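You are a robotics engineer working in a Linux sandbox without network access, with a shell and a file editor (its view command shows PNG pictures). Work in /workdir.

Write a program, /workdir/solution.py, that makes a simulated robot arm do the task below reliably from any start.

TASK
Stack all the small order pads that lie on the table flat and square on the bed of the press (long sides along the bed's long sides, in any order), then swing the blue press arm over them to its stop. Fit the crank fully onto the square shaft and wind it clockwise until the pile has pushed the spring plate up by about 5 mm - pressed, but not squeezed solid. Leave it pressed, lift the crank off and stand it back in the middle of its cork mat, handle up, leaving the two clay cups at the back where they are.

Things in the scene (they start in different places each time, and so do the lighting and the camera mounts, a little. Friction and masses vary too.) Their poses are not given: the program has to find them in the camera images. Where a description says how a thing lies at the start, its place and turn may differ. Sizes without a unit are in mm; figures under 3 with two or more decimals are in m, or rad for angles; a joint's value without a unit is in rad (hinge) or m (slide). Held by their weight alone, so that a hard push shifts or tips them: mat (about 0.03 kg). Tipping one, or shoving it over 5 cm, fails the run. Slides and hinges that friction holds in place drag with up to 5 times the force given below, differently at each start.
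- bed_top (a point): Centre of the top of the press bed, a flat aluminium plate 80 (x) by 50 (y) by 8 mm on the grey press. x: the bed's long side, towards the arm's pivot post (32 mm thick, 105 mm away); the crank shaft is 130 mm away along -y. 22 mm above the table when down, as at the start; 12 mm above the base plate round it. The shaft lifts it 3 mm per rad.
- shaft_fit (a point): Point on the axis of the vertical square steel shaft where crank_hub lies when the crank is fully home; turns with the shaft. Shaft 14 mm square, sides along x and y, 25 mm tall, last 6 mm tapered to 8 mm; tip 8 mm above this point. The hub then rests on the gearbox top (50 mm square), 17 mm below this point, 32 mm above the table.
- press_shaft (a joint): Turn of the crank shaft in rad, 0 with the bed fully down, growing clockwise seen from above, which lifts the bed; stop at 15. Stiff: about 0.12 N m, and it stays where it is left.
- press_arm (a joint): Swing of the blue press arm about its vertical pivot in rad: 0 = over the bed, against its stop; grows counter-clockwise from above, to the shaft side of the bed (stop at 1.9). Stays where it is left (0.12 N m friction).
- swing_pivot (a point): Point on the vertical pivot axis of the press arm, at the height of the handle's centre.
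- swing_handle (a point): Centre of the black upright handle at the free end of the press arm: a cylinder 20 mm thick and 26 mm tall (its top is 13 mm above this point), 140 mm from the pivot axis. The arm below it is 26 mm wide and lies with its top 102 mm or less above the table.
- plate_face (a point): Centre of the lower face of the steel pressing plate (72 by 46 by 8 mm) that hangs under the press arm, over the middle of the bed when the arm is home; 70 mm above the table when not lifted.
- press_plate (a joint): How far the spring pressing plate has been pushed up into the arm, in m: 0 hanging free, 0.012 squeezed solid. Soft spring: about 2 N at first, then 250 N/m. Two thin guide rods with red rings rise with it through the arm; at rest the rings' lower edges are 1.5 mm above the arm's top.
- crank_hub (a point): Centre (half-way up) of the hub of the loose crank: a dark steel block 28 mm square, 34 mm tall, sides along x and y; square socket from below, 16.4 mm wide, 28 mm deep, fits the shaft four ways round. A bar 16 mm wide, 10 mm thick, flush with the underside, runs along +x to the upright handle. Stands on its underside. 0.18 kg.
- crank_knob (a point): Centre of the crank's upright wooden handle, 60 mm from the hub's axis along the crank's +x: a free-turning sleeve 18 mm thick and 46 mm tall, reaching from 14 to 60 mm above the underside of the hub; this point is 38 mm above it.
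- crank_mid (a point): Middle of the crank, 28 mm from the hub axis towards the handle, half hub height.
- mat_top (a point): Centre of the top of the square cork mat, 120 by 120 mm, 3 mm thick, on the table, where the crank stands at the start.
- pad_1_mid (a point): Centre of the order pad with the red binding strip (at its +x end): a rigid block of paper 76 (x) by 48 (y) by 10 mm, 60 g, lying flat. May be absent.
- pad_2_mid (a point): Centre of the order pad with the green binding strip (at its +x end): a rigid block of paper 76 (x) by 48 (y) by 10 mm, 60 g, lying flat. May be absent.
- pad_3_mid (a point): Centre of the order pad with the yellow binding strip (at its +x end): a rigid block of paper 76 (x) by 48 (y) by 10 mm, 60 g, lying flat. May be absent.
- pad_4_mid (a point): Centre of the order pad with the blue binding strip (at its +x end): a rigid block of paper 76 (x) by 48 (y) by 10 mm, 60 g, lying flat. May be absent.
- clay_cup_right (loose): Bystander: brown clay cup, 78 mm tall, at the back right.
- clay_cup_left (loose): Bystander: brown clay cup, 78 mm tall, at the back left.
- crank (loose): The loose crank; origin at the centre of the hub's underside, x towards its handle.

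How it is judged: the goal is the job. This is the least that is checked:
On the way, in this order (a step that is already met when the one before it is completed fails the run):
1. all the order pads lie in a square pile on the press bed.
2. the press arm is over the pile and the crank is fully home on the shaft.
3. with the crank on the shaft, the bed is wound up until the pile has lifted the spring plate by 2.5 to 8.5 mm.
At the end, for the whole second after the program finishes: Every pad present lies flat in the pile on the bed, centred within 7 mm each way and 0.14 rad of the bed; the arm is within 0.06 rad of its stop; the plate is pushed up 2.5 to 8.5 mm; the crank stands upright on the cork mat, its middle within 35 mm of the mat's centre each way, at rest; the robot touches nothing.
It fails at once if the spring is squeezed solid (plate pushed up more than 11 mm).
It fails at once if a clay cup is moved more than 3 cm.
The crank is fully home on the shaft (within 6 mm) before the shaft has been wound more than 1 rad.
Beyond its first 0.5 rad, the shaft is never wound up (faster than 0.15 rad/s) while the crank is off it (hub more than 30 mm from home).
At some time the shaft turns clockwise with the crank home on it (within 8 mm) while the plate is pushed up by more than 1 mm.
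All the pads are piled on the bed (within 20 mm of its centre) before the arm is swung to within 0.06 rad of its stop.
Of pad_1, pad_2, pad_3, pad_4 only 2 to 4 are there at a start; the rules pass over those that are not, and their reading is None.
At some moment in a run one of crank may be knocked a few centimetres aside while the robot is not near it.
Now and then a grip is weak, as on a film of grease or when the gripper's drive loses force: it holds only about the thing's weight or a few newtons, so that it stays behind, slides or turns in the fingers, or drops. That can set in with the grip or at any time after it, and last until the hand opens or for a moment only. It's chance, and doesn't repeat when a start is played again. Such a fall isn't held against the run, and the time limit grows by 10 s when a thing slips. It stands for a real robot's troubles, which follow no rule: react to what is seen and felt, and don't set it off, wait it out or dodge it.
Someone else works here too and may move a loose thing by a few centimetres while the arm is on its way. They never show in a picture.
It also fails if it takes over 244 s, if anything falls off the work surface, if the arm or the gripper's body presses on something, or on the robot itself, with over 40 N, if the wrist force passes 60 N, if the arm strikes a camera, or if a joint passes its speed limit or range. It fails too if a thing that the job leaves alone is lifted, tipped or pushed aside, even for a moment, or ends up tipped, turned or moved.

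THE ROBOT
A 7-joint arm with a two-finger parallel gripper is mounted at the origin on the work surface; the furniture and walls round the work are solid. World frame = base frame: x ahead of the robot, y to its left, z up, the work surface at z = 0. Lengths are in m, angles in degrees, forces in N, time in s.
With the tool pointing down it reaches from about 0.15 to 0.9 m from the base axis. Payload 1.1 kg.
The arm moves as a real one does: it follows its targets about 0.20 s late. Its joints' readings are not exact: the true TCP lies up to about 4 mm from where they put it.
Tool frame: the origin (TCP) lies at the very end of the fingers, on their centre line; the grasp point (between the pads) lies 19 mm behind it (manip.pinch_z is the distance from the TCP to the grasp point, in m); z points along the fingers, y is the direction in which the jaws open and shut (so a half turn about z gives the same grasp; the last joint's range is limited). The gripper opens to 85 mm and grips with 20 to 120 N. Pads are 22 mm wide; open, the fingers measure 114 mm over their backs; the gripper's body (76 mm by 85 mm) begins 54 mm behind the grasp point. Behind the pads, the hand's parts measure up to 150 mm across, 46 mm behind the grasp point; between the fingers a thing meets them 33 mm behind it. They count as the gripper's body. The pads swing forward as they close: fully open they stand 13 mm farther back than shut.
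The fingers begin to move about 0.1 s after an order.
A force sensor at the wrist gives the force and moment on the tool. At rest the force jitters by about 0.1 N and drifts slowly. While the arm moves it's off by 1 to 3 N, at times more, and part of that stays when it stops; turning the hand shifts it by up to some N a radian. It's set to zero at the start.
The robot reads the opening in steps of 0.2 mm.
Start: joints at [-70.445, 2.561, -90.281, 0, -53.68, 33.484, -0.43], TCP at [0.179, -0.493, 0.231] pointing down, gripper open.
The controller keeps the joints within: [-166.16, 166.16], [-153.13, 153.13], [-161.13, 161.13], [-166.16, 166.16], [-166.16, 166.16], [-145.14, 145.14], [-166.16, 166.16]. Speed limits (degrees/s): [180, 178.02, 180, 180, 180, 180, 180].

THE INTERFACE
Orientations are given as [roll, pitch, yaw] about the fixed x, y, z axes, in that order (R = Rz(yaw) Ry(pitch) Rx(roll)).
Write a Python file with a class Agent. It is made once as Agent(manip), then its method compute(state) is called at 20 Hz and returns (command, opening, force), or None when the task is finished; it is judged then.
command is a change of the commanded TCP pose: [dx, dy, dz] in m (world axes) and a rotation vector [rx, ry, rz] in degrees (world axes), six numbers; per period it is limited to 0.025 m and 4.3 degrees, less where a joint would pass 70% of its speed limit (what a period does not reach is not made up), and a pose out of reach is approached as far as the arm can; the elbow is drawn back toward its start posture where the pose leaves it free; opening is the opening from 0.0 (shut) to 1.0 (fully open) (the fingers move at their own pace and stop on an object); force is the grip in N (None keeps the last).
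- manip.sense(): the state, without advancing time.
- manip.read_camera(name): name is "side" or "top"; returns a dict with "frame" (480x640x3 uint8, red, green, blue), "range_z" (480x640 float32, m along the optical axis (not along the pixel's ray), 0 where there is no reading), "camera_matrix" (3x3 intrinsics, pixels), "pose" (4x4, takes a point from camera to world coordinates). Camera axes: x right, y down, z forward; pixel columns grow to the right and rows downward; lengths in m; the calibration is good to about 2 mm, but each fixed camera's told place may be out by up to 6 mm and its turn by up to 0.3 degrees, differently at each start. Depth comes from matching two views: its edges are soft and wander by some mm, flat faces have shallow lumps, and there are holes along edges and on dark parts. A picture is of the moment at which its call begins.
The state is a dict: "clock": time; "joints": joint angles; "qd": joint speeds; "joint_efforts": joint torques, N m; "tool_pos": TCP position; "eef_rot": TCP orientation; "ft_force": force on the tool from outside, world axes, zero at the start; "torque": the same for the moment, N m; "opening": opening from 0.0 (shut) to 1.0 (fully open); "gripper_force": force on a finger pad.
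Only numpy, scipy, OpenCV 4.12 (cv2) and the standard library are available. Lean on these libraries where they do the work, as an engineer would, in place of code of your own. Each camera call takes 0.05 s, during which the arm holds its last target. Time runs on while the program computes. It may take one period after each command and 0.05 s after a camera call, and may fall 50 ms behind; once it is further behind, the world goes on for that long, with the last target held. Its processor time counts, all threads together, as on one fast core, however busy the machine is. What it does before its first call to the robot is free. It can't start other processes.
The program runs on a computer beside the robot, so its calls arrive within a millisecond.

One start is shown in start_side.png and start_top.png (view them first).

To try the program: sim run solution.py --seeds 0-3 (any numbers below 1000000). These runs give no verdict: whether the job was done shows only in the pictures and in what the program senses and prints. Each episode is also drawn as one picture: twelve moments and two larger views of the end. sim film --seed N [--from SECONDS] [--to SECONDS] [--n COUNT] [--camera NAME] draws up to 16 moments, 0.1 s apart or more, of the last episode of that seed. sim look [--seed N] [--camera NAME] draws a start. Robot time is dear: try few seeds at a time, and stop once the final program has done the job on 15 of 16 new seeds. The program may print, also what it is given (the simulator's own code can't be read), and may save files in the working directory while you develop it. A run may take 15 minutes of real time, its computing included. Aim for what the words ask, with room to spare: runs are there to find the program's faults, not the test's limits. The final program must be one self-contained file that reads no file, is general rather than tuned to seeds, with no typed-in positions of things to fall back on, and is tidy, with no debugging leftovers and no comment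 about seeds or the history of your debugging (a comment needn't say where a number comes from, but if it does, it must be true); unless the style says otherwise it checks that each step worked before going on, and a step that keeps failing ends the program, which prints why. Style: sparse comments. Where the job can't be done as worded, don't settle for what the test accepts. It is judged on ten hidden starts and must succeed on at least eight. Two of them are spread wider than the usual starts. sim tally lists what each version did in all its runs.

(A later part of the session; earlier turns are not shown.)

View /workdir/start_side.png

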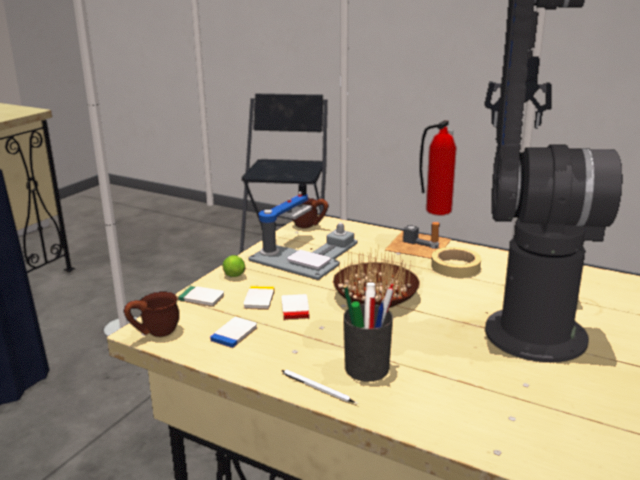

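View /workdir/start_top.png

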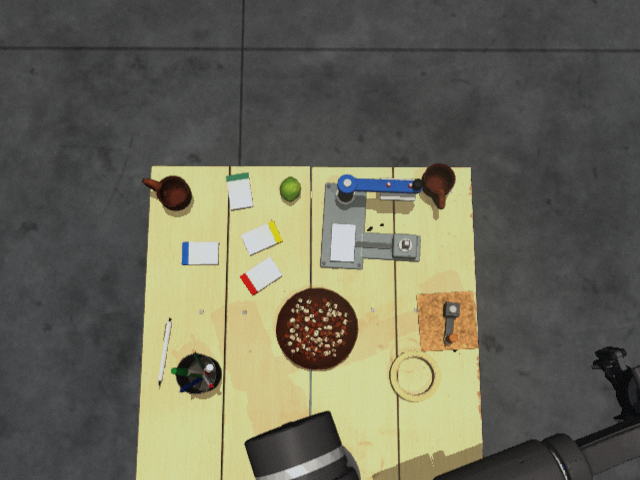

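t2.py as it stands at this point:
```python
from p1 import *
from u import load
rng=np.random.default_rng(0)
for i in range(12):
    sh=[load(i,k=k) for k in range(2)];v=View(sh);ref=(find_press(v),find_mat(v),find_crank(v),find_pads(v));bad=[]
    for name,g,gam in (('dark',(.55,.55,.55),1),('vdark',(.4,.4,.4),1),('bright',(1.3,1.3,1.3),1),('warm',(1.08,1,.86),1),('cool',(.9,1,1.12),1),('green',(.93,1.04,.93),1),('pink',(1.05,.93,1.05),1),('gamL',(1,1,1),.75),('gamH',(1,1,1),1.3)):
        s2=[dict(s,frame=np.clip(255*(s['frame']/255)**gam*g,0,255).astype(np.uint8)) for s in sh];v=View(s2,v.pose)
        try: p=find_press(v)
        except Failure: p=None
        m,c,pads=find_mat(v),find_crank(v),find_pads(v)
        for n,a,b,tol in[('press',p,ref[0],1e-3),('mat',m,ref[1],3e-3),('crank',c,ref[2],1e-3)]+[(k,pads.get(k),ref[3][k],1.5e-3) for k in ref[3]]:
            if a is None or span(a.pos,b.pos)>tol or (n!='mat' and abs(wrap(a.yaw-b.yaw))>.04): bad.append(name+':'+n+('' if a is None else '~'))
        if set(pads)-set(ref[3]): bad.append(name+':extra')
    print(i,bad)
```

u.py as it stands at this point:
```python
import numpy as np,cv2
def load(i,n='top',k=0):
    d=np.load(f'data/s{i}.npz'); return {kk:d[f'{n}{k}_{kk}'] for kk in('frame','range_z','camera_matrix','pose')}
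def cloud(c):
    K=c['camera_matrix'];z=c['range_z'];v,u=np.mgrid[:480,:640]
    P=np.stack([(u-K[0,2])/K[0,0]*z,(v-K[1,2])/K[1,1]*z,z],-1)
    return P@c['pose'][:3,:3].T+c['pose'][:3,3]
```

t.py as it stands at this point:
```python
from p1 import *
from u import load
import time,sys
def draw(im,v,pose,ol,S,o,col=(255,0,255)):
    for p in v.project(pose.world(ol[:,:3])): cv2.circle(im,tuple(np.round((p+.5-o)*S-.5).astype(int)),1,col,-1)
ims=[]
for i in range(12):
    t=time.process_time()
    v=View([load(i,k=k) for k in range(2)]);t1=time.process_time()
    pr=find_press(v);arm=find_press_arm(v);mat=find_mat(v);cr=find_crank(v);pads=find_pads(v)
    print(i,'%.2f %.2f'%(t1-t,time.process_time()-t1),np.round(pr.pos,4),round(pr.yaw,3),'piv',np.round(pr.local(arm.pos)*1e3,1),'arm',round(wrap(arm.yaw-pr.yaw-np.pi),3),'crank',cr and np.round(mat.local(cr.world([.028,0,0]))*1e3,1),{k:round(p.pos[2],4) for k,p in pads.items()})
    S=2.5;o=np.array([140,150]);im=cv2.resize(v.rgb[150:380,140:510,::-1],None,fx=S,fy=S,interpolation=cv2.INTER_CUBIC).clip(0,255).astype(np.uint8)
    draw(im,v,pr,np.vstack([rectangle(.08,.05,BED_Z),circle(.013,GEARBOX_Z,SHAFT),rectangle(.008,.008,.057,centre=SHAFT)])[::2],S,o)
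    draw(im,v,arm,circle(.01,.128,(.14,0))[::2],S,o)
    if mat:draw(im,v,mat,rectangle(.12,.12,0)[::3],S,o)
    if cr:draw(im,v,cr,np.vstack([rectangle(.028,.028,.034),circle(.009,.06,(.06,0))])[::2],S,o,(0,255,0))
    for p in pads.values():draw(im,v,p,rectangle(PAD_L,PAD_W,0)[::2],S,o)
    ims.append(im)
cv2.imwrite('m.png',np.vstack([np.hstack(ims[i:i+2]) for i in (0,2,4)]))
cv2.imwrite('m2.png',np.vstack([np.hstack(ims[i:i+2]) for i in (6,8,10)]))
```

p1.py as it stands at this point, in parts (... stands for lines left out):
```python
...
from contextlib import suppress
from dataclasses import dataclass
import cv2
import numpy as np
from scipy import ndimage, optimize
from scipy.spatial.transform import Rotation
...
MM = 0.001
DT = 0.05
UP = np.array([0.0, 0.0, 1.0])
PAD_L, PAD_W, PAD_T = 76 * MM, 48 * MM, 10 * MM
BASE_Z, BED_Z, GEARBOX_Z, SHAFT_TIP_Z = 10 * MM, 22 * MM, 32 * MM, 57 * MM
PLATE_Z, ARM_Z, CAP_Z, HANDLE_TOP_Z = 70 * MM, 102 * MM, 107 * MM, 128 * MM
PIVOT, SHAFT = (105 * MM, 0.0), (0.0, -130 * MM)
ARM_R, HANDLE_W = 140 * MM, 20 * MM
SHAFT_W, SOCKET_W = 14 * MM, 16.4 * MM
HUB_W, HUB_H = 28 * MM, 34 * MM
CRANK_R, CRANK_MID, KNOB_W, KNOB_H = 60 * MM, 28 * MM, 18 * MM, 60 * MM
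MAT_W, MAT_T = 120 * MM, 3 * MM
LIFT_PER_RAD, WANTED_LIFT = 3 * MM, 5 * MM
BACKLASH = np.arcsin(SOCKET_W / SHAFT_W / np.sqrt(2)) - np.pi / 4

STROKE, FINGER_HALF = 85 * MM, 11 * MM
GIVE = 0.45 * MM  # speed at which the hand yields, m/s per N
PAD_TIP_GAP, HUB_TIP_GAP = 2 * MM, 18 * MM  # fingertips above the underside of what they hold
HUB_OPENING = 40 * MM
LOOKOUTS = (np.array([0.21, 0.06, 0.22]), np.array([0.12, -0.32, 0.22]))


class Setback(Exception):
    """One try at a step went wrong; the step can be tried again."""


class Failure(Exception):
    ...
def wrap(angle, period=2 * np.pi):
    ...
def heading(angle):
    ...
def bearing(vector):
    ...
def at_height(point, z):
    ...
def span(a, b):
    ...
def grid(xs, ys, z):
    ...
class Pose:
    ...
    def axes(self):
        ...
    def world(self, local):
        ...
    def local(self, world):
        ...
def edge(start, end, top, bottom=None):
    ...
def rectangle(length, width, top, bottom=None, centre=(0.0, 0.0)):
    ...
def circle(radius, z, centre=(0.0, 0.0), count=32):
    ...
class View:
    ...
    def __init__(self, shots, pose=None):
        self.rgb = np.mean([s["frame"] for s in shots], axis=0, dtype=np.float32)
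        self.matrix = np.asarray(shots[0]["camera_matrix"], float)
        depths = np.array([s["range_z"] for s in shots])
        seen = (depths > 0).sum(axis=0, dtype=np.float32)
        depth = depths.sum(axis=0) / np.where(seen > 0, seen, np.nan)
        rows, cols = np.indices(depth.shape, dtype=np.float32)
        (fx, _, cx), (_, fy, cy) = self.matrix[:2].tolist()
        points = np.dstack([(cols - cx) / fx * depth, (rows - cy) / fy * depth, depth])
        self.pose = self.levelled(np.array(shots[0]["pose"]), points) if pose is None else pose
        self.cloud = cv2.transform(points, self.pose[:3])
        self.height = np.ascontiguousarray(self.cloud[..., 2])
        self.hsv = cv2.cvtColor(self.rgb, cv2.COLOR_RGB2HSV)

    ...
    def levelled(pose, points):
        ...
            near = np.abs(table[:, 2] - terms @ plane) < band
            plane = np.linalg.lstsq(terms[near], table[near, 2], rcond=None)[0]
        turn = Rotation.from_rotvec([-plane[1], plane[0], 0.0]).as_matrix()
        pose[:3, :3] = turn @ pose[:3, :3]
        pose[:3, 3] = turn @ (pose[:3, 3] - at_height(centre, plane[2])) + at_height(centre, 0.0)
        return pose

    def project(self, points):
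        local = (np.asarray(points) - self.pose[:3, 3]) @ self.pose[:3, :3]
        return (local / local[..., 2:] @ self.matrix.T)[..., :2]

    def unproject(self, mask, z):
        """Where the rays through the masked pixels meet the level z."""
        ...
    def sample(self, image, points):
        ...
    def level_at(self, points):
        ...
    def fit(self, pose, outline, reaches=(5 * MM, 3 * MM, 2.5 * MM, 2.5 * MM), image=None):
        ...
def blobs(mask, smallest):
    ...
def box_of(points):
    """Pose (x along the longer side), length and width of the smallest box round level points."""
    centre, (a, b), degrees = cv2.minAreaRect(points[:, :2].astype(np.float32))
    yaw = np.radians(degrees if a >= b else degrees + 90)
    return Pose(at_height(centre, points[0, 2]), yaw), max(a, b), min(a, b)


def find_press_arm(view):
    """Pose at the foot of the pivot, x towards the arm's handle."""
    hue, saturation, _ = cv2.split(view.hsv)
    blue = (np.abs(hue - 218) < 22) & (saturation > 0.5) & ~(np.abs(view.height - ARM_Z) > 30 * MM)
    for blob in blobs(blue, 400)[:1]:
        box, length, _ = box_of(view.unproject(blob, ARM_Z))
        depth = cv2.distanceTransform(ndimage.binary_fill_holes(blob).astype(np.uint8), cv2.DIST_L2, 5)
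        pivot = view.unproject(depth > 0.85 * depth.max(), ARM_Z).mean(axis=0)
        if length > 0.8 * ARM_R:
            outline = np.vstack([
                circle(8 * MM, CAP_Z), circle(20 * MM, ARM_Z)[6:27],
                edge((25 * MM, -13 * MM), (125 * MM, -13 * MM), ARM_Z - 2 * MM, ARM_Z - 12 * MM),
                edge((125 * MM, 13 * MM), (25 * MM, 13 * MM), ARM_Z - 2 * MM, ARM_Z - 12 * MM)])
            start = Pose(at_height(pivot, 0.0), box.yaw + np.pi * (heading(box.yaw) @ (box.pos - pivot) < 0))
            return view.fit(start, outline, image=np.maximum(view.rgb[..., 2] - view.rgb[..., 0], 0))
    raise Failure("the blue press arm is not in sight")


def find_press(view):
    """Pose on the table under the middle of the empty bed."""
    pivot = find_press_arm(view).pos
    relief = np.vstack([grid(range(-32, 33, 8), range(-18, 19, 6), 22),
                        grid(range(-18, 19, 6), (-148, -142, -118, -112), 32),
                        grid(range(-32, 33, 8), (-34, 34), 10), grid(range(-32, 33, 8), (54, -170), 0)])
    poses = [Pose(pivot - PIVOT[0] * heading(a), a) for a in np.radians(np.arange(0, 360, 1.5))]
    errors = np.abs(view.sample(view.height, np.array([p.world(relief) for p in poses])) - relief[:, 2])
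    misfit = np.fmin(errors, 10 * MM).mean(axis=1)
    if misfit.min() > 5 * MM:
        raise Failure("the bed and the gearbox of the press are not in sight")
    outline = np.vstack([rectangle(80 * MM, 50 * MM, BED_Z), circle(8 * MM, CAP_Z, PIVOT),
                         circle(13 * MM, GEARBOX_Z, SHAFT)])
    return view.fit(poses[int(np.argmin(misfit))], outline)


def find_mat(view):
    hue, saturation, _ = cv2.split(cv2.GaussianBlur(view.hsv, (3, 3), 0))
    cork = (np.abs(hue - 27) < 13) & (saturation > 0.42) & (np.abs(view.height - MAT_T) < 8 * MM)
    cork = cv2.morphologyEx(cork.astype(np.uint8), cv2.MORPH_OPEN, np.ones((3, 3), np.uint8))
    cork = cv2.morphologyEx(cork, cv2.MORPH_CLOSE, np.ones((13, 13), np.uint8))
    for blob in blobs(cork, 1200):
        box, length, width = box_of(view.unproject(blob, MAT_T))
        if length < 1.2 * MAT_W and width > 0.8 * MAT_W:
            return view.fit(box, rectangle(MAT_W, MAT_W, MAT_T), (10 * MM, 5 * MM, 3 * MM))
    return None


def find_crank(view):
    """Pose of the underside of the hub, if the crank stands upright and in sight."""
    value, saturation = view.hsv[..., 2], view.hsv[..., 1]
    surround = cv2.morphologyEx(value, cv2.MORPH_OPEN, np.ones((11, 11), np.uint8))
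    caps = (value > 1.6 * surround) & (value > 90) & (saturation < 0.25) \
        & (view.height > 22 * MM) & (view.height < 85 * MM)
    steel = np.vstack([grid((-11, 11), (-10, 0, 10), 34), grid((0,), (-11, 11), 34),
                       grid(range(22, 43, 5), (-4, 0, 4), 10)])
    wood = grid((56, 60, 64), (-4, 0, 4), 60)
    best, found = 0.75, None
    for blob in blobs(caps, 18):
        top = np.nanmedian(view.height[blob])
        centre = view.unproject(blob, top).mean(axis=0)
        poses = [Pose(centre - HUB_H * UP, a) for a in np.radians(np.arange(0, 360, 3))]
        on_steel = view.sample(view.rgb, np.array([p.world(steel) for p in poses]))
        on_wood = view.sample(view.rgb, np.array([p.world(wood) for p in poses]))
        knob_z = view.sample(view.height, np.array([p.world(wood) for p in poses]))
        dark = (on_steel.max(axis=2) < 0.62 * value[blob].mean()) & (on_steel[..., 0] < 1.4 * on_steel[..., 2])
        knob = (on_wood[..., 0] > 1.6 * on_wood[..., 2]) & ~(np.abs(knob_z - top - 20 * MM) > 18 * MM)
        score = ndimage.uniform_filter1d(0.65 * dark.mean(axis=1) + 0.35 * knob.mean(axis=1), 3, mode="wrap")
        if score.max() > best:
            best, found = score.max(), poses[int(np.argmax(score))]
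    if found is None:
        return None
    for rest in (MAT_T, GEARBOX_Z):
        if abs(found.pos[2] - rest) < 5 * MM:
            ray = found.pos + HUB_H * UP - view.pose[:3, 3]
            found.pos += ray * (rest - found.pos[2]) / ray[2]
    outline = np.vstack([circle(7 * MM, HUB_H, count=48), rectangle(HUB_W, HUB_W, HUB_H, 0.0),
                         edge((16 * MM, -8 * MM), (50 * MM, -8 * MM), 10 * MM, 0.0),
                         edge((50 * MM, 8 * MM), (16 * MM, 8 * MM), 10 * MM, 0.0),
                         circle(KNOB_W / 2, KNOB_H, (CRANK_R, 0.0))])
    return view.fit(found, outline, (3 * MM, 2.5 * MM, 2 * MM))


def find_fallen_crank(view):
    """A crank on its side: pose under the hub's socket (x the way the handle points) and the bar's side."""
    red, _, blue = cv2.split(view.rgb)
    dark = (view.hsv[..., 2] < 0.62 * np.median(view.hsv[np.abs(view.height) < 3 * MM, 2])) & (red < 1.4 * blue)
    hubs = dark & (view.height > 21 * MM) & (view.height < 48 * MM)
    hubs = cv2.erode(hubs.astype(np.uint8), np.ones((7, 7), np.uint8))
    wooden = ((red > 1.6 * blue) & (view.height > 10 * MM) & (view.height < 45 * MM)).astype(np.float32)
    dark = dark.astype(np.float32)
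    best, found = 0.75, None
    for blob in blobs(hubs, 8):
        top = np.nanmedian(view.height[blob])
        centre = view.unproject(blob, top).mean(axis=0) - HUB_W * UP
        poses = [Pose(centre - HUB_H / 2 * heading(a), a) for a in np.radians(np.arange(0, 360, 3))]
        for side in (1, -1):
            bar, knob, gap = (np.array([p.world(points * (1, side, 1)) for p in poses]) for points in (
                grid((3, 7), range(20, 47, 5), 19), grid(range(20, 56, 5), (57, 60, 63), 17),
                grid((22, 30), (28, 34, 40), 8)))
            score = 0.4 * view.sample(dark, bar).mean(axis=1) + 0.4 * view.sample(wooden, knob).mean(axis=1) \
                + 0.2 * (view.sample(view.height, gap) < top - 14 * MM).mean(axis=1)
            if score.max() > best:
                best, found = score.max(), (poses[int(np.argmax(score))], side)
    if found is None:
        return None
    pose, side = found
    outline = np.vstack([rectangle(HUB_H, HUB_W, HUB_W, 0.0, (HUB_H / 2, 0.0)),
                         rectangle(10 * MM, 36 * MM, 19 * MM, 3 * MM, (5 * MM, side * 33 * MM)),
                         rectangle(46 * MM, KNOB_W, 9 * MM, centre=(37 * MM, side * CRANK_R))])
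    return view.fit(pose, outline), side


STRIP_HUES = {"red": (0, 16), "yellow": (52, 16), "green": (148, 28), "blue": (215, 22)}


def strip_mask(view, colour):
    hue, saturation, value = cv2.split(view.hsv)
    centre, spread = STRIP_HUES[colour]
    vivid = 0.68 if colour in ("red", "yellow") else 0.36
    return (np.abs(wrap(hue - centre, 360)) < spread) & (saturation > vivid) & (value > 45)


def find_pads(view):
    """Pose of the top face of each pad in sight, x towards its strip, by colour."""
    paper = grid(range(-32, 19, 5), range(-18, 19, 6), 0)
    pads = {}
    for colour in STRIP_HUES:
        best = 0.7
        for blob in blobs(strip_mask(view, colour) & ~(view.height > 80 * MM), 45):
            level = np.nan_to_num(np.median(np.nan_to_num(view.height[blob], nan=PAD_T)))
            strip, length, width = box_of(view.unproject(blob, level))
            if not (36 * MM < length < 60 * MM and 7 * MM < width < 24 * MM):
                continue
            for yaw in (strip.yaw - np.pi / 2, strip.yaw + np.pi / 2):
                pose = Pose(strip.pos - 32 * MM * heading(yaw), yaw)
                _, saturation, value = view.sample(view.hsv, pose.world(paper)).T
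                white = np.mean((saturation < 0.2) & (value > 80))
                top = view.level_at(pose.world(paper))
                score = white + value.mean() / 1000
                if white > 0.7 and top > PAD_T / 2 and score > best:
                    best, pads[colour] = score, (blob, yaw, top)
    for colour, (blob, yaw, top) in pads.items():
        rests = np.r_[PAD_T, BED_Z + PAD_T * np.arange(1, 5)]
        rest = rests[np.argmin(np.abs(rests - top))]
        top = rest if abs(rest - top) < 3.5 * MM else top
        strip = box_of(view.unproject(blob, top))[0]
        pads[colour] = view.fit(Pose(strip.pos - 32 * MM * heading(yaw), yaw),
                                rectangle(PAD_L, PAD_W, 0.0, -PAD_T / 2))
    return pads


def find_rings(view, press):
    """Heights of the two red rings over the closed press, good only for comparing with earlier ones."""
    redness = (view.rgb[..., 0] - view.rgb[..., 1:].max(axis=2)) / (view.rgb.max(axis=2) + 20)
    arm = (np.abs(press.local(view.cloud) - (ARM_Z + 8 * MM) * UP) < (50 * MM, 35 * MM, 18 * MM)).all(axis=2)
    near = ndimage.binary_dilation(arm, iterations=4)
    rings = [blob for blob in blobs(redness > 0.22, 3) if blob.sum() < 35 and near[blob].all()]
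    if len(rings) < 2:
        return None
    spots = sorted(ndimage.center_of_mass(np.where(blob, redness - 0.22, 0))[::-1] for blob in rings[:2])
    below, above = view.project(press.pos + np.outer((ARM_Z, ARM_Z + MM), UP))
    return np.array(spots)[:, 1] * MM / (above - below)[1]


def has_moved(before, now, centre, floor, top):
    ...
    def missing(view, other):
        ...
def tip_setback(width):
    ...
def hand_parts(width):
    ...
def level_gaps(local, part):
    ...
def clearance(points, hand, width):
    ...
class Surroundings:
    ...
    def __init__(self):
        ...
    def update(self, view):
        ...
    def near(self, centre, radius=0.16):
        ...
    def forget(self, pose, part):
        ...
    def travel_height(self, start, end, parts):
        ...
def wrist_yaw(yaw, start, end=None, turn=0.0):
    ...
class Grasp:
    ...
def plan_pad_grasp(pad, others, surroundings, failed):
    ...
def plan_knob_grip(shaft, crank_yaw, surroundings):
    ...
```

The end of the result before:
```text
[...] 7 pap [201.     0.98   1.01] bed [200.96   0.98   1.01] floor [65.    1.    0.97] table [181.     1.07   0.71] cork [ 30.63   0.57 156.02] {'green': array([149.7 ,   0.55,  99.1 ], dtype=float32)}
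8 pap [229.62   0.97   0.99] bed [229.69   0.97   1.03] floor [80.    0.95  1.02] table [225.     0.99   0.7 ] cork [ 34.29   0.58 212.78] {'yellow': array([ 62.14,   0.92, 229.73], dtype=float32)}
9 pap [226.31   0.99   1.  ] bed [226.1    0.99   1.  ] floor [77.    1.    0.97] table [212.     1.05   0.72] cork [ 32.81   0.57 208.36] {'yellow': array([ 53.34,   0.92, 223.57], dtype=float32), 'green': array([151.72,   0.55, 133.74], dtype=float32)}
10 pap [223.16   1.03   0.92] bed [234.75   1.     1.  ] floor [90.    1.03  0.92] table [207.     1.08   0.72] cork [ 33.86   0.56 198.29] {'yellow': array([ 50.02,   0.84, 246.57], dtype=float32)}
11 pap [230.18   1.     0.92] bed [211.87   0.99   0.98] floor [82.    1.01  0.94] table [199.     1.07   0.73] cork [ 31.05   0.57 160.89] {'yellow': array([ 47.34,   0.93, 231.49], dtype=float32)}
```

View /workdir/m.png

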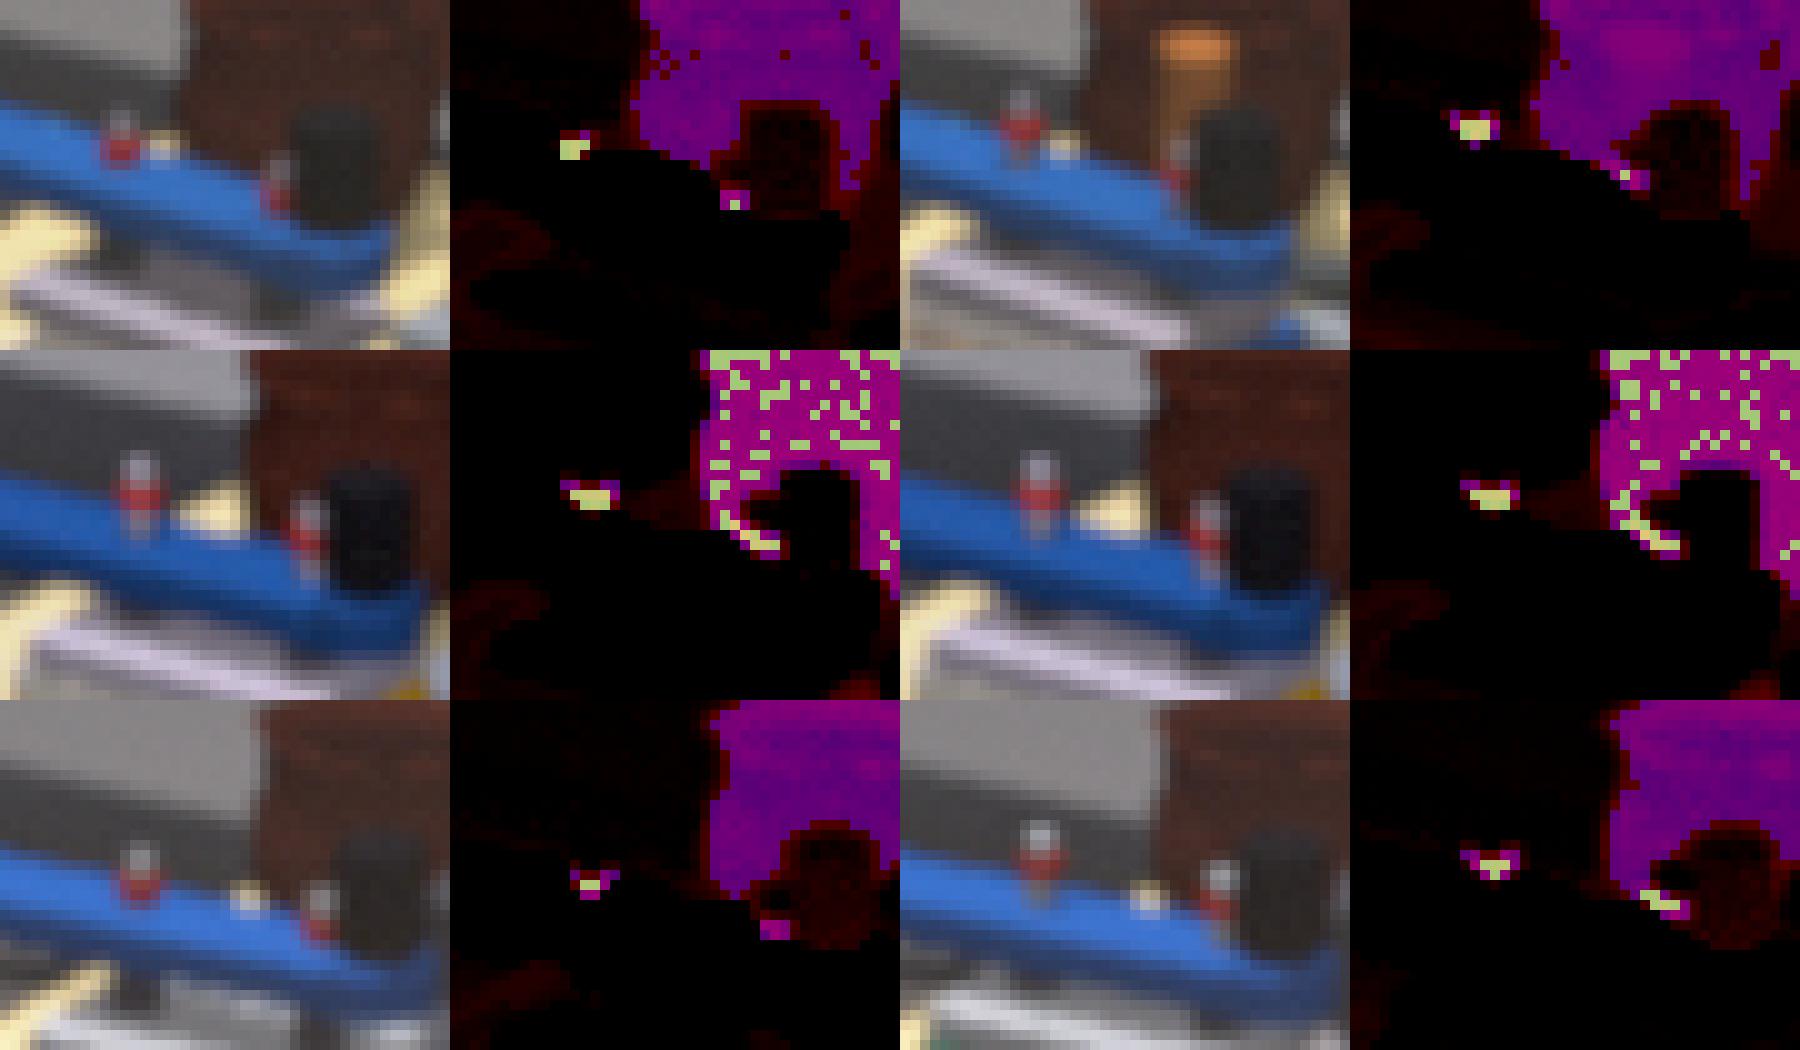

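```bash
cd /workdir; python3 - <<'E'
s=open('p1.py').read()
s=s.replace('''        self.hsv = cv2.cvtColor(self.rgb, cv2.COLOR_RGB2HSV)
''','''        self.rgb = self.balanced(np.mean([s["frame"] for s in shots], axis=0, dtype=np.float32))
        self.hsv = cv2.cvtColor(self.rgb, cv2.COLOR_RGB2HSV)
''')
s=s.replace('''        self.rgb = np.mean([s["frame"] for s in shots], axis=0, dtype=np.float32)
''','')
s=s.replace('''    def project(self, points):''','''    def balanced(self, rgb):
        """Take the light's tint from the grey floor and its strength from the table."""
        colours, heights = rgb[::4, ::4], self.height[::4, ::4]
        floor = np.median(colours[heights < -0.3], axis=0)
        table = np.median(colours[np.abs(heights) < 3 * MM], axis=0)
        return rgb * (floor[1] / floor * (1.0, 1.0, 0.97) * TABLE_VALUE / table[1]).astype(np.float32)

    def project(self, points):''')
s=s.replace("HUB_OPENING = 40 * MM\n","HUB_OPENING = 40 * MM\nTABLE_VALUE = 205.0  # pictures are scaled to this brightness of the table\n")
s=s.replace("(view.hsv[..., 2] < 0.62 * np.median(view.hsv[np.abs(view.height) < 3 * MM, 2]))","(view.hsv[..., 2] < 0.65 * TABLE_VALUE)")
s=s.replace("np.abs(hue - 27) < 13","np.abs(hue - 29) < 14").replace('"yellow": (52, 16)','"yellow": (54, 17)')
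a=s.index("    redness = (view.rgb");b=s.index("    below, above")
s=s[:a]+'''    red, green, blue = cv2.split(view.rgb)
    redness = red - np.maximum(green, blue) - np.maximum(green - blue, 0)
    arm = (np.abs(press.local(view.cloud) - (ARM_Z + 8 * MM) * UP) < (50 * MM, 35 * MM, 18 * MM)).all(axis=2)
    near = ndimage.binary_dilation(arm, iterations=4)
    redness -= max(0.45 * redness[near].max(initial=0.0), 25.0)
    rings = [blob for blob in blobs(redness > 0, 2) if blob.sum() < 35 and near[blob].all()]
    if len(rings) < 2:
        return None
    spots = sorted(ndimage.center_of_mass(np.where(blob, redness, 0))[::-1] for blob in rings[:2])
'''+s[b:]
open('p1.py','w').write(s)
E
cat > v.py <<'E'
import pickle,glob,time
from p1 import *
def V(f,p=None): return View(pickle.load(open(f,'rb')),p)
for k in sorted(glob.glob('logs/*.pk')):
    k=k[:-3];fs=sorted(glob.glob(k+'_*side.sh'));a=V(fs[0]);pr=find_press(V(fs[0].replace('side','top')))
    R=[find_rings(V(f,a.pose),pr) for f in fs[-3:]]
    print(k,[None if r is None or R[0] is None else np.round((r-R[0])*1e3,1) for r in R])
print(find_fallen_crank(V(glob.glob('keep/*')[0])))
E
python3 v.py; python3 t2.py
```

```text
logs/4243_-210 [None, None, None]
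logs/4552_-78 [array([0., 0.]), array([4.8, 4.4]), array([4.8, 4.4])]
logs/4837_-203 [array([0., 0.]), array([5.3, 5.6]), array([5.2, 5.5])]
logs/4882_-666 [array([0., 0.]), array([4.5, 5.3]), array([4.5, 5.4])]
logs/4945_-644 [array([0., 0.]), array([ 0. , -0.1]), array([-0.,  0.])]
logs/5103_-575 [array([0., 0.]), array([4.7, 4.5]), array([4.7, 4.5])]
logs/5145_-671 [array([0., 0.]), array([4.8, 5.4]), array([4.7, 5.3])]
(Pose(pos=array([ 0.45063163, -0.18607566,  0.00223476]), yaw=np.float64(3.463028096067374)), 1)
0 []
1 []
2 []
3 []
4 []
5 ['vdark:mat~', 'bright:mat~', 'pink:mat~', 'gamL:mat~']
6 []
7 ['gamH:mat']
Traceback (most recent call last):
  File "/workdir/t2.py", line 12, in <module>
    if a is None or span(a.pos,b.pos)>tol or (n!='mat' and abs(wrap(a.yaw-b.yaw))>.04): bad.append(name+':'+n+('' if a is None else '~'))
                               ^^^^^
AttributeError: 'NoneType' object has no attribute 'pos'
```

```bash
cd /workdir; cat > v.py <<'E'
from p1 import *
from u import load
ims=[]
for i in (5,7,8,10):
    v=View([load(i)]);h,s,_=cv2.split(v.hsv);r,g,b=cv2.split(v.rgb);q=(r-g)/(r+1)
    sl=np.s_[240:420,370:520];print(find_mat(v))
    m=(abs(h-29)<14)&(s>.42)&(abs(v.height-.003)<.008)
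    ims.append(np.vstack([cv2.resize(x[sl],None,fx=3,fy=3,interpolation=0) for x in(v.rgb[...,::-1].clip(0,255).astype(np.uint8),np.dstack([m*255,(q>.16)*120,(q*600).clip(0,255)]).astype(np.uint8))]))
cv2.imwrite('m.png',np.hstack(ims))
E
python3 v.py
```

View /workdir/m.png

```text
Pose(pos=array([0.16670035, 0.11402825, 0.003     ]), yaw=np.float64(0.35601368735182587))
Pose(pos=array([ 0.36225629, -0.2465585 ,  0.003     ]), yaw=np.float64(1.7020431705552967))
None
Pose(pos=array([ 0.33021344, -0.27362757,  0.003     ]), yaw=np.float64(0.13337701098712623))
```

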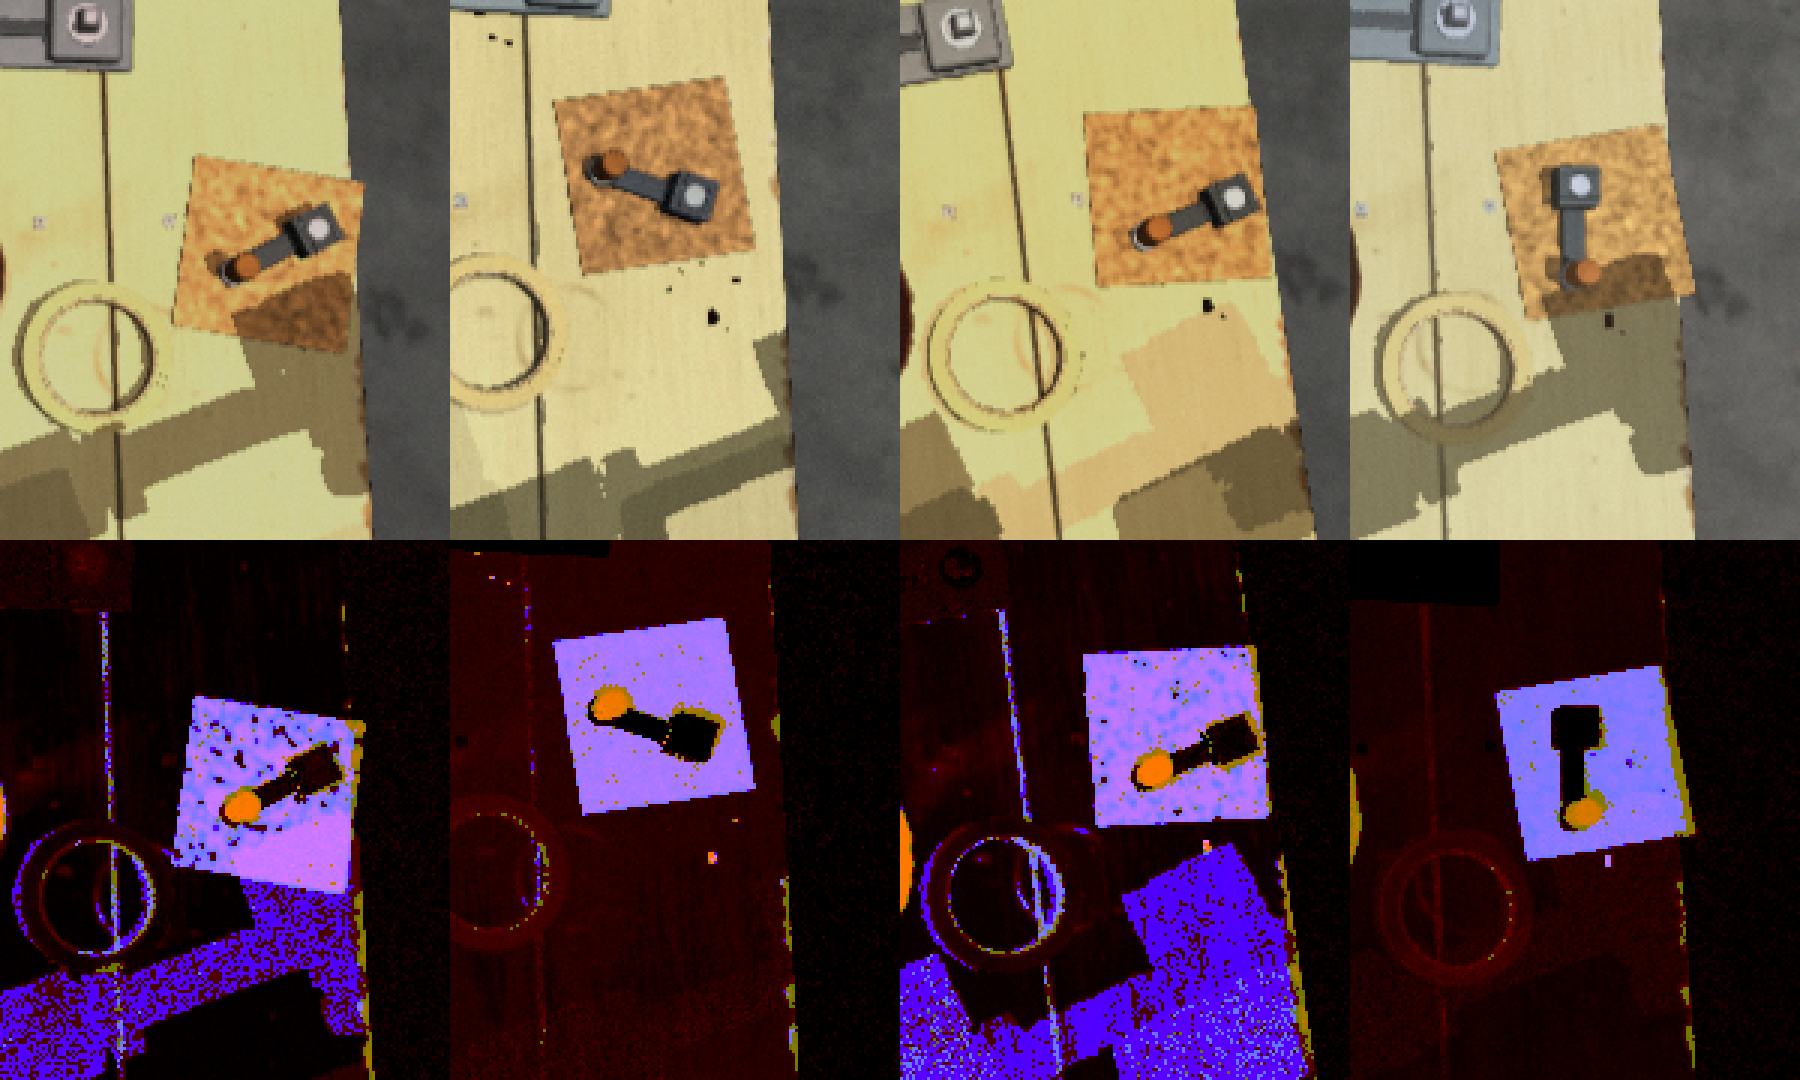

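```bash
cd /workdir; python3 - <<'E'
s=open('p1.py').read()
a=s.index("def find_mat");b=s.index("def find_crank")
s=s[:a]+'''def find_mat(view):
    """The square of the mat's size that is most orange and speckled compared with its surround."""
    red, green, _ = cv2.split(view.rgb)
    orange = np.clip((red - green) / (red + 1) / 0.25, 0, 1)
    speckle = cv2.medianBlur(np.abs(green - cv2.medianBlur(green, 5)) / (green + 1), 5)
    flat = np.abs(view.height - MAT_T) < 8 * MM
    cork = (flat * orange * np.clip(speckle / 0.02, 0.3, 1)).astype(np.float32)
    table = view.cloud[flat]
    xs, ys = (np.arange(low - 0.05, high + 0.05, 4 * MM) for low, high in np.percentile(table, (1, 99), axis=0).T[:2])
    cells = np.stack([*np.meshgrid(xs, ys, indexing="ij"), np.full((len(xs), len(ys)), MAT_T)], axis=2)
    plan = view.sample(cork, cells)
    offsets = grid(range(-100, 101, 4), range(-100, 101, 4), 0)
    best, found = 0.35, None
    for yaw in np.radians(np.arange(0, 90, 6)):
        distance = np.abs(Pose(np.zeros(3), yaw).local(offsets)).max(axis=1).reshape(51, 51)
        inside, surround = distance < MAT_W / 2, (distance > MAT_W / 2) & (distance < MAT_W / 2 + 12 * MM)
        score = cv2.filter2D(plan, -1, inside / inside.sum() - surround / surround.sum())
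        if score.max() > best:
            best, found = score.max(), Pose(cells.reshape(-1, 3)[np.argmax(score)], yaw)
    return found and view.fit(found, rectangle(MAT_W, MAT_W, 0.0), (8 * MM, 5 * MM, 3 * MM), 100 * orange)


'''+s[b:]
open('p1.py','w').write(s)
E
python3 t2.py; python3 t.py | cut -c1-14,75-130
cat > v.py <<'E'
import pickle,glob,time
src=open('p1.py').read().replace("    return found and view.fit(found, rectangle(MAT_W","    print('%.2f'%best,end=' ')\n    return found and view.fit(found, rectangle(MAT_W");exec(src)
def V(f,p=None): return View(pickle.load(open(f,'rb')),p)
for k in sorted(glob.glob('logs/*.pk')):
    k=k[:-3];fs=sorted(glob.glob(k+'_*top.sh'));a=V(fs[0]);t=time.process_time();m0=find_mat(a);t=time.process_time()-t
    print(k,t,[round(span(find_mat(V(f,a.pose)).pos,m0.pos)*1e3,1) for f in fs[1:]])
E
python3 v.py
```

View /workdir/m2.png

```text
0 []
1 []
2 []
3 []
4 []
5 []
6 []
7 []
8 []
9 []
10 ['gamL:red']
11 []
0 0.10 0.53 [ 422 crank [ 1.6 25.9  0. ] {'yellow': np.float64(0.01), 
1 0.08 0.46 [  ] arm 1.641 crank [ 1.3 -9.7  0. ] {'red': np.float64(0
2 0.06 0.47 [ 746 crank [14.4  2.7  0. ] {'red': np.float64(0.01), 'ye
3 0.06 0.42 [ 55 crank [-20.3  -0.4   0. ] {'red': np.float64(0.01), '
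4 0.05 0.45 [ 623 crank [5.9 4.2 0. ] {'red': np.float64(0.01), 'yello
5 0.06 0.43 [ 84 crank [-2.3 -1.8  0. ] {'red': np.float64(0.01), 'yel
6 0.05 0.33 [ 537 crank [  1.1 -21.2   0. ] {'red': np.float64(0.01), 
7 0.05 0.35 [ 62 crank [-6.8  7.   0. ] {'red': np.float64(0.01), 'gre
8 0.05 0.33 [ 507 crank [-16.6  -5.4   0. ] {'red': np.float64(0.01), 
9 0.04 0.38 [ 57 crank [11.5 -6.8  0. ] {'red': np.float64(0.01), 'yel
10 0.06 0.47 [0e+00] arm 1.755 crank [-3.  17.3  0. ] {'red': np.float
11 0.06 0.35 [.763 crank [ 2.7 -2.   0. ] {'red': np.float64(0.01), 'y
0.68 0.69 0.86 0.66 0.69 0.70 0.65 0.69 logs/4243_-210 0.19110718599999998 [0.0, 4.5, 4.6, 4.6, 4.6, 4.6, 4.6]
0.75 0.74 0.73 0.74 0.74 0.90 0.90 0.72 logs/4552_-78 0.1768768340000002 [0.0, 0.1, 0.1, 0.1, 0.0, 0.0, 0.0]
0.65 0.66 0.72 0.72 0.71 0.71 0.72 0.78 0.77 0.66 logs/4837_-203 0.1762117329999997 [0.1, 0.2, 0.2, 0.2, 0.2, 0.2, 0.1, 0.1, 0.1]
0.71 0.71 0.72 0.72 0.73 0.74 0.73 0.90 0.90 0.73 logs/4882_-666 0.18785051900000038 [0.0, 0.0, 0.0, 0.0, 0.0, 0.0, 0.0, 0.1, 0.0]
0.73 0.75 0.74 0.75 0.74 0.90 0.89 0.89 0.73 logs/4945_-644 0.19864524199999956 [0.0, 0.0, 0.0, 0.0, 0.0, 0.0, 0.0, 0.0]
0.65 0.72 0.71 0.71 0.72 0.72 0.82 0.82 0.64 logs/5103_-575 0.18548793199999913 [0.0, 0.0, 0.0, 0.0, 0.0, 0.0, 0.0, 0.0]
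0.64 0.65 0.64 0.64 0.70 0.70 0.70 0.70 0.79 0.79 0.64 logs/5145_-671 0.17310708399999974 [0.0, 0.0, 0.0, 0.0, 0.1, 0.0, 0.0, 0.0, 0.0, 0.0]
```

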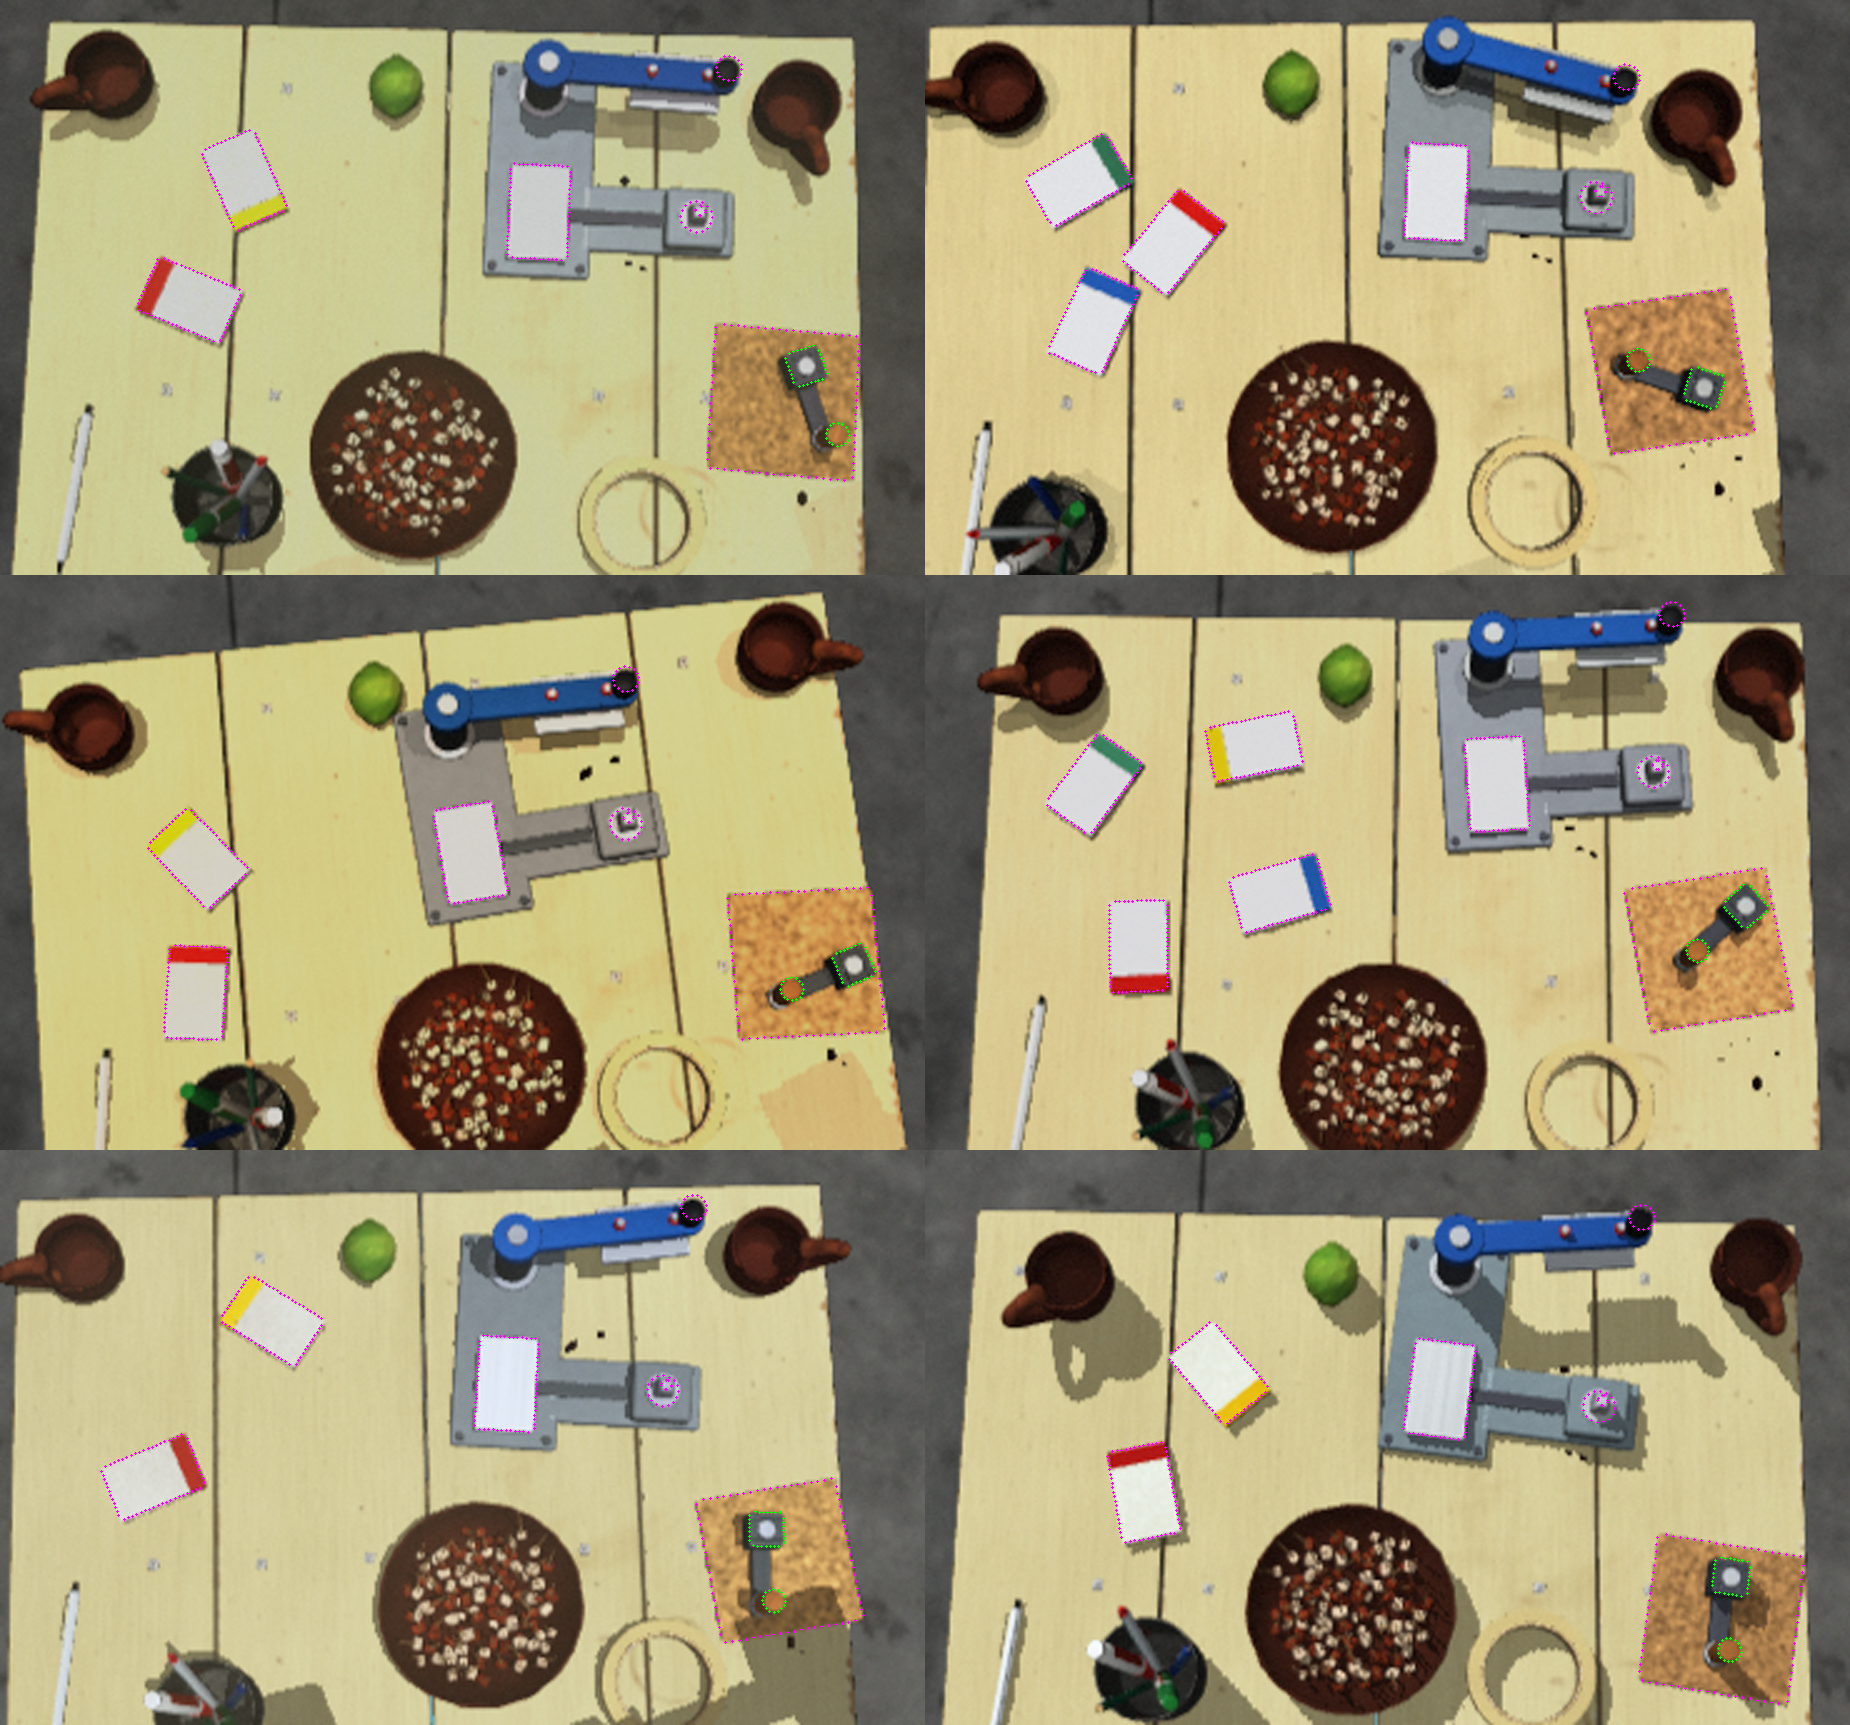

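```bash
cd /workdir; python3 - <<'E'
s=open('p1.py').read()
a=s.index("def find_press_arm");b=s.index("def find_press(")
s=s[:a]+'''def find_press_arm(view):
    """Pose at the foot of the pivot, x towards the arm's handle."""
    hue, saturation, _ = cv2.split(view.hsv)
    blue = (np.abs(hue - 218) < 22) & (saturation > 0.45) & ~(np.abs(view.height - ARM_Z) > 28 * MM)
    for blob in blobs(blue, 400)[:1]:
        solid = ndimage.binary_fill_holes(blob)
        points = view.unproject(solid, ARM_Z)
        thickness = cv2.distanceTransform(solid.astype(np.uint8), cv2.DIST_L2, 5)
        pivot = view.unproject(thickness > 0.85 * thickness.max(), ARM_Z).mean(axis=0)
        if box_of(points)[1] > 0.8 * ARM_R:
            outline = np.vstack([circle(8 * MM, CAP_Z), circle(20 * MM, ARM_Z)[6:27],
                                 edge((25 * MM, -13 * MM), (125 * MM, -13 * MM), ARM_Z - 2 * MM),
                                 edge((125 * MM, 13 * MM), (25 * MM, 13 * MM), ARM_Z - 2 * MM)])
            start = Pose(at_height(pivot, 0.0), bearing(points.mean(axis=0) - pivot))
            return view.fit(start, outline, image=np.maximum(view.rgb[..., 2] - view.rgb[..., 0], 0))
    raise Failure("the blue press arm is not in sight")


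'''+s[b:]
a=s.index("STRIP_HUES = {");b=s.index("def find_pads")
s=s[:a]+'''# Hue, its spread and the least saturation of each binding strip.
STRIPS = {"red": (356, 13, 0.55), "yellow": (54, 17, 0.66), "green": (148, 28, 0.33), "blue": (215, 22, 0.4)}


def strip_mask(view, colour):
    hue, saturation, value = cv2.split(view.hsv)
    centre, spread, vivid = STRIPS[colour]
    return (np.abs(wrap(hue - centre, 360)) < spread) & (saturation > vivid) & (value > 40)


'''+s[b:]
s=s.replace("in STRIP_HUES","in STRIPS")
open('p1.py','w').write(s)
E
cat > v.py <<'E'
from p1 import *
from u import load
import glob,pickle
for i in range(12):
    v=View([load(i,k=k) for k in range(3)]);a=find_press_arm(v);pr=find_press(v)
    h=v.fit(Pose(a.world((.14,0,0)),0),circle(.01,.128),(.006,.004,.003))
    P=find_pads(v)
    print(i,np.round(a.local(h.pos)*1e3,1),np.round(pr.local(a.pos)*1e3,1),[np.median(v.sample(v.hsv,p.world(grid((31,33),range(-15,16,5),0))),0).round(2) for k,p in P.items() if k in 'red blue'])
for k in sorted(glob.glob('logs/*.pk')):
    fs=sorted(glob.glob(k[:-3]+'_*top.sh'));a=View(pickle.load(open(fs[0],'rb')));b=View(pickle.load(open(fs[-1],'rb')),a.pose)
    print(round(wrap(find_press_arm(b).yaw-find_press(a).yaw-np.pi),3),end=' ')
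E
python3 v.py; python3 t2.py | tr '\n' ' '
```

```text
0 [138.5  -3.4   0. ] [104.   -0.2   0. ] [array([217.65,   0.78, 188.34], dtype=float32)]
1 [137.7  -3.3   0. ] [104.5  -0.    0. ] [array([  2.21,   0.88, 157.52], dtype=float32), array([218.08,   0.79, 173.84], dtype=float32)]
2 [137.2  -2.7   0. ] [104.2  -0.5   0. ] [array([  2.11,   0.89, 196.76], dtype=float32)]
3 [138.   -2.4   0. ] [104.3  -0.2   0. ] [array([  1.68,   0.88, 185.37], dtype=float32)]
4 [137.5  -3.6   0. ] [104.5  -0.3   0. ] [array([  2.1 ,   0.89, 207.48], dtype=float32), array([213.48,   0.77, 175.39], dtype=float32)]
5 [137.6  -3.1   0. ] [104.1  -0.3   0. ] [array([  2.53,   0.91, 180.18], dtype=float32), array([215.21,   0.76, 168.29], dtype=float32)]
6 [138.   -3.9   0. ] [104.2  -0.3   0. ] [array([  5.36,   0.8 , 184.01], dtype=float32)]
7 [138.9  -3.6   0. ] [104.3  -0.2   0. ] [array([  2.  ,   0.91, 211.62], dtype=float32), array([217.24,   0.79, 176.62], dtype=float32)]
8 [138.6  -2.7   0. ] [104.2  -0.2   0. ] [array([  3.  ,   0.91, 213.09], dtype=float32)]
9 [137.7  -4.1   0. ] [105.   -0.4   0. ] [array([  1.96,   0.9 , 195.42], dtype=float32), array([215.94,   0.8 , 167.45], dtype=float32)]
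10 [137.7  -3.2   0. ] [1.045e+02 1.000e-01 0.000e+00] [array([  6.25,   0.76, 179.45], dtype=float32)]
11 [137.2  -4.2   0. ] [104.7  -0.2   0. ] [array([  1.43,   0.88, 177.97], dtype=float32)]
1.646 0.0 -0.001 -0.002 -0.003 -0.001 -0.005 0 [] 1 [] 2 ['gamH:green~'] 3 [] 4 [] 5 [] 6 [] 7 [] 8 [] 9 [] 10 [] 11 []
```

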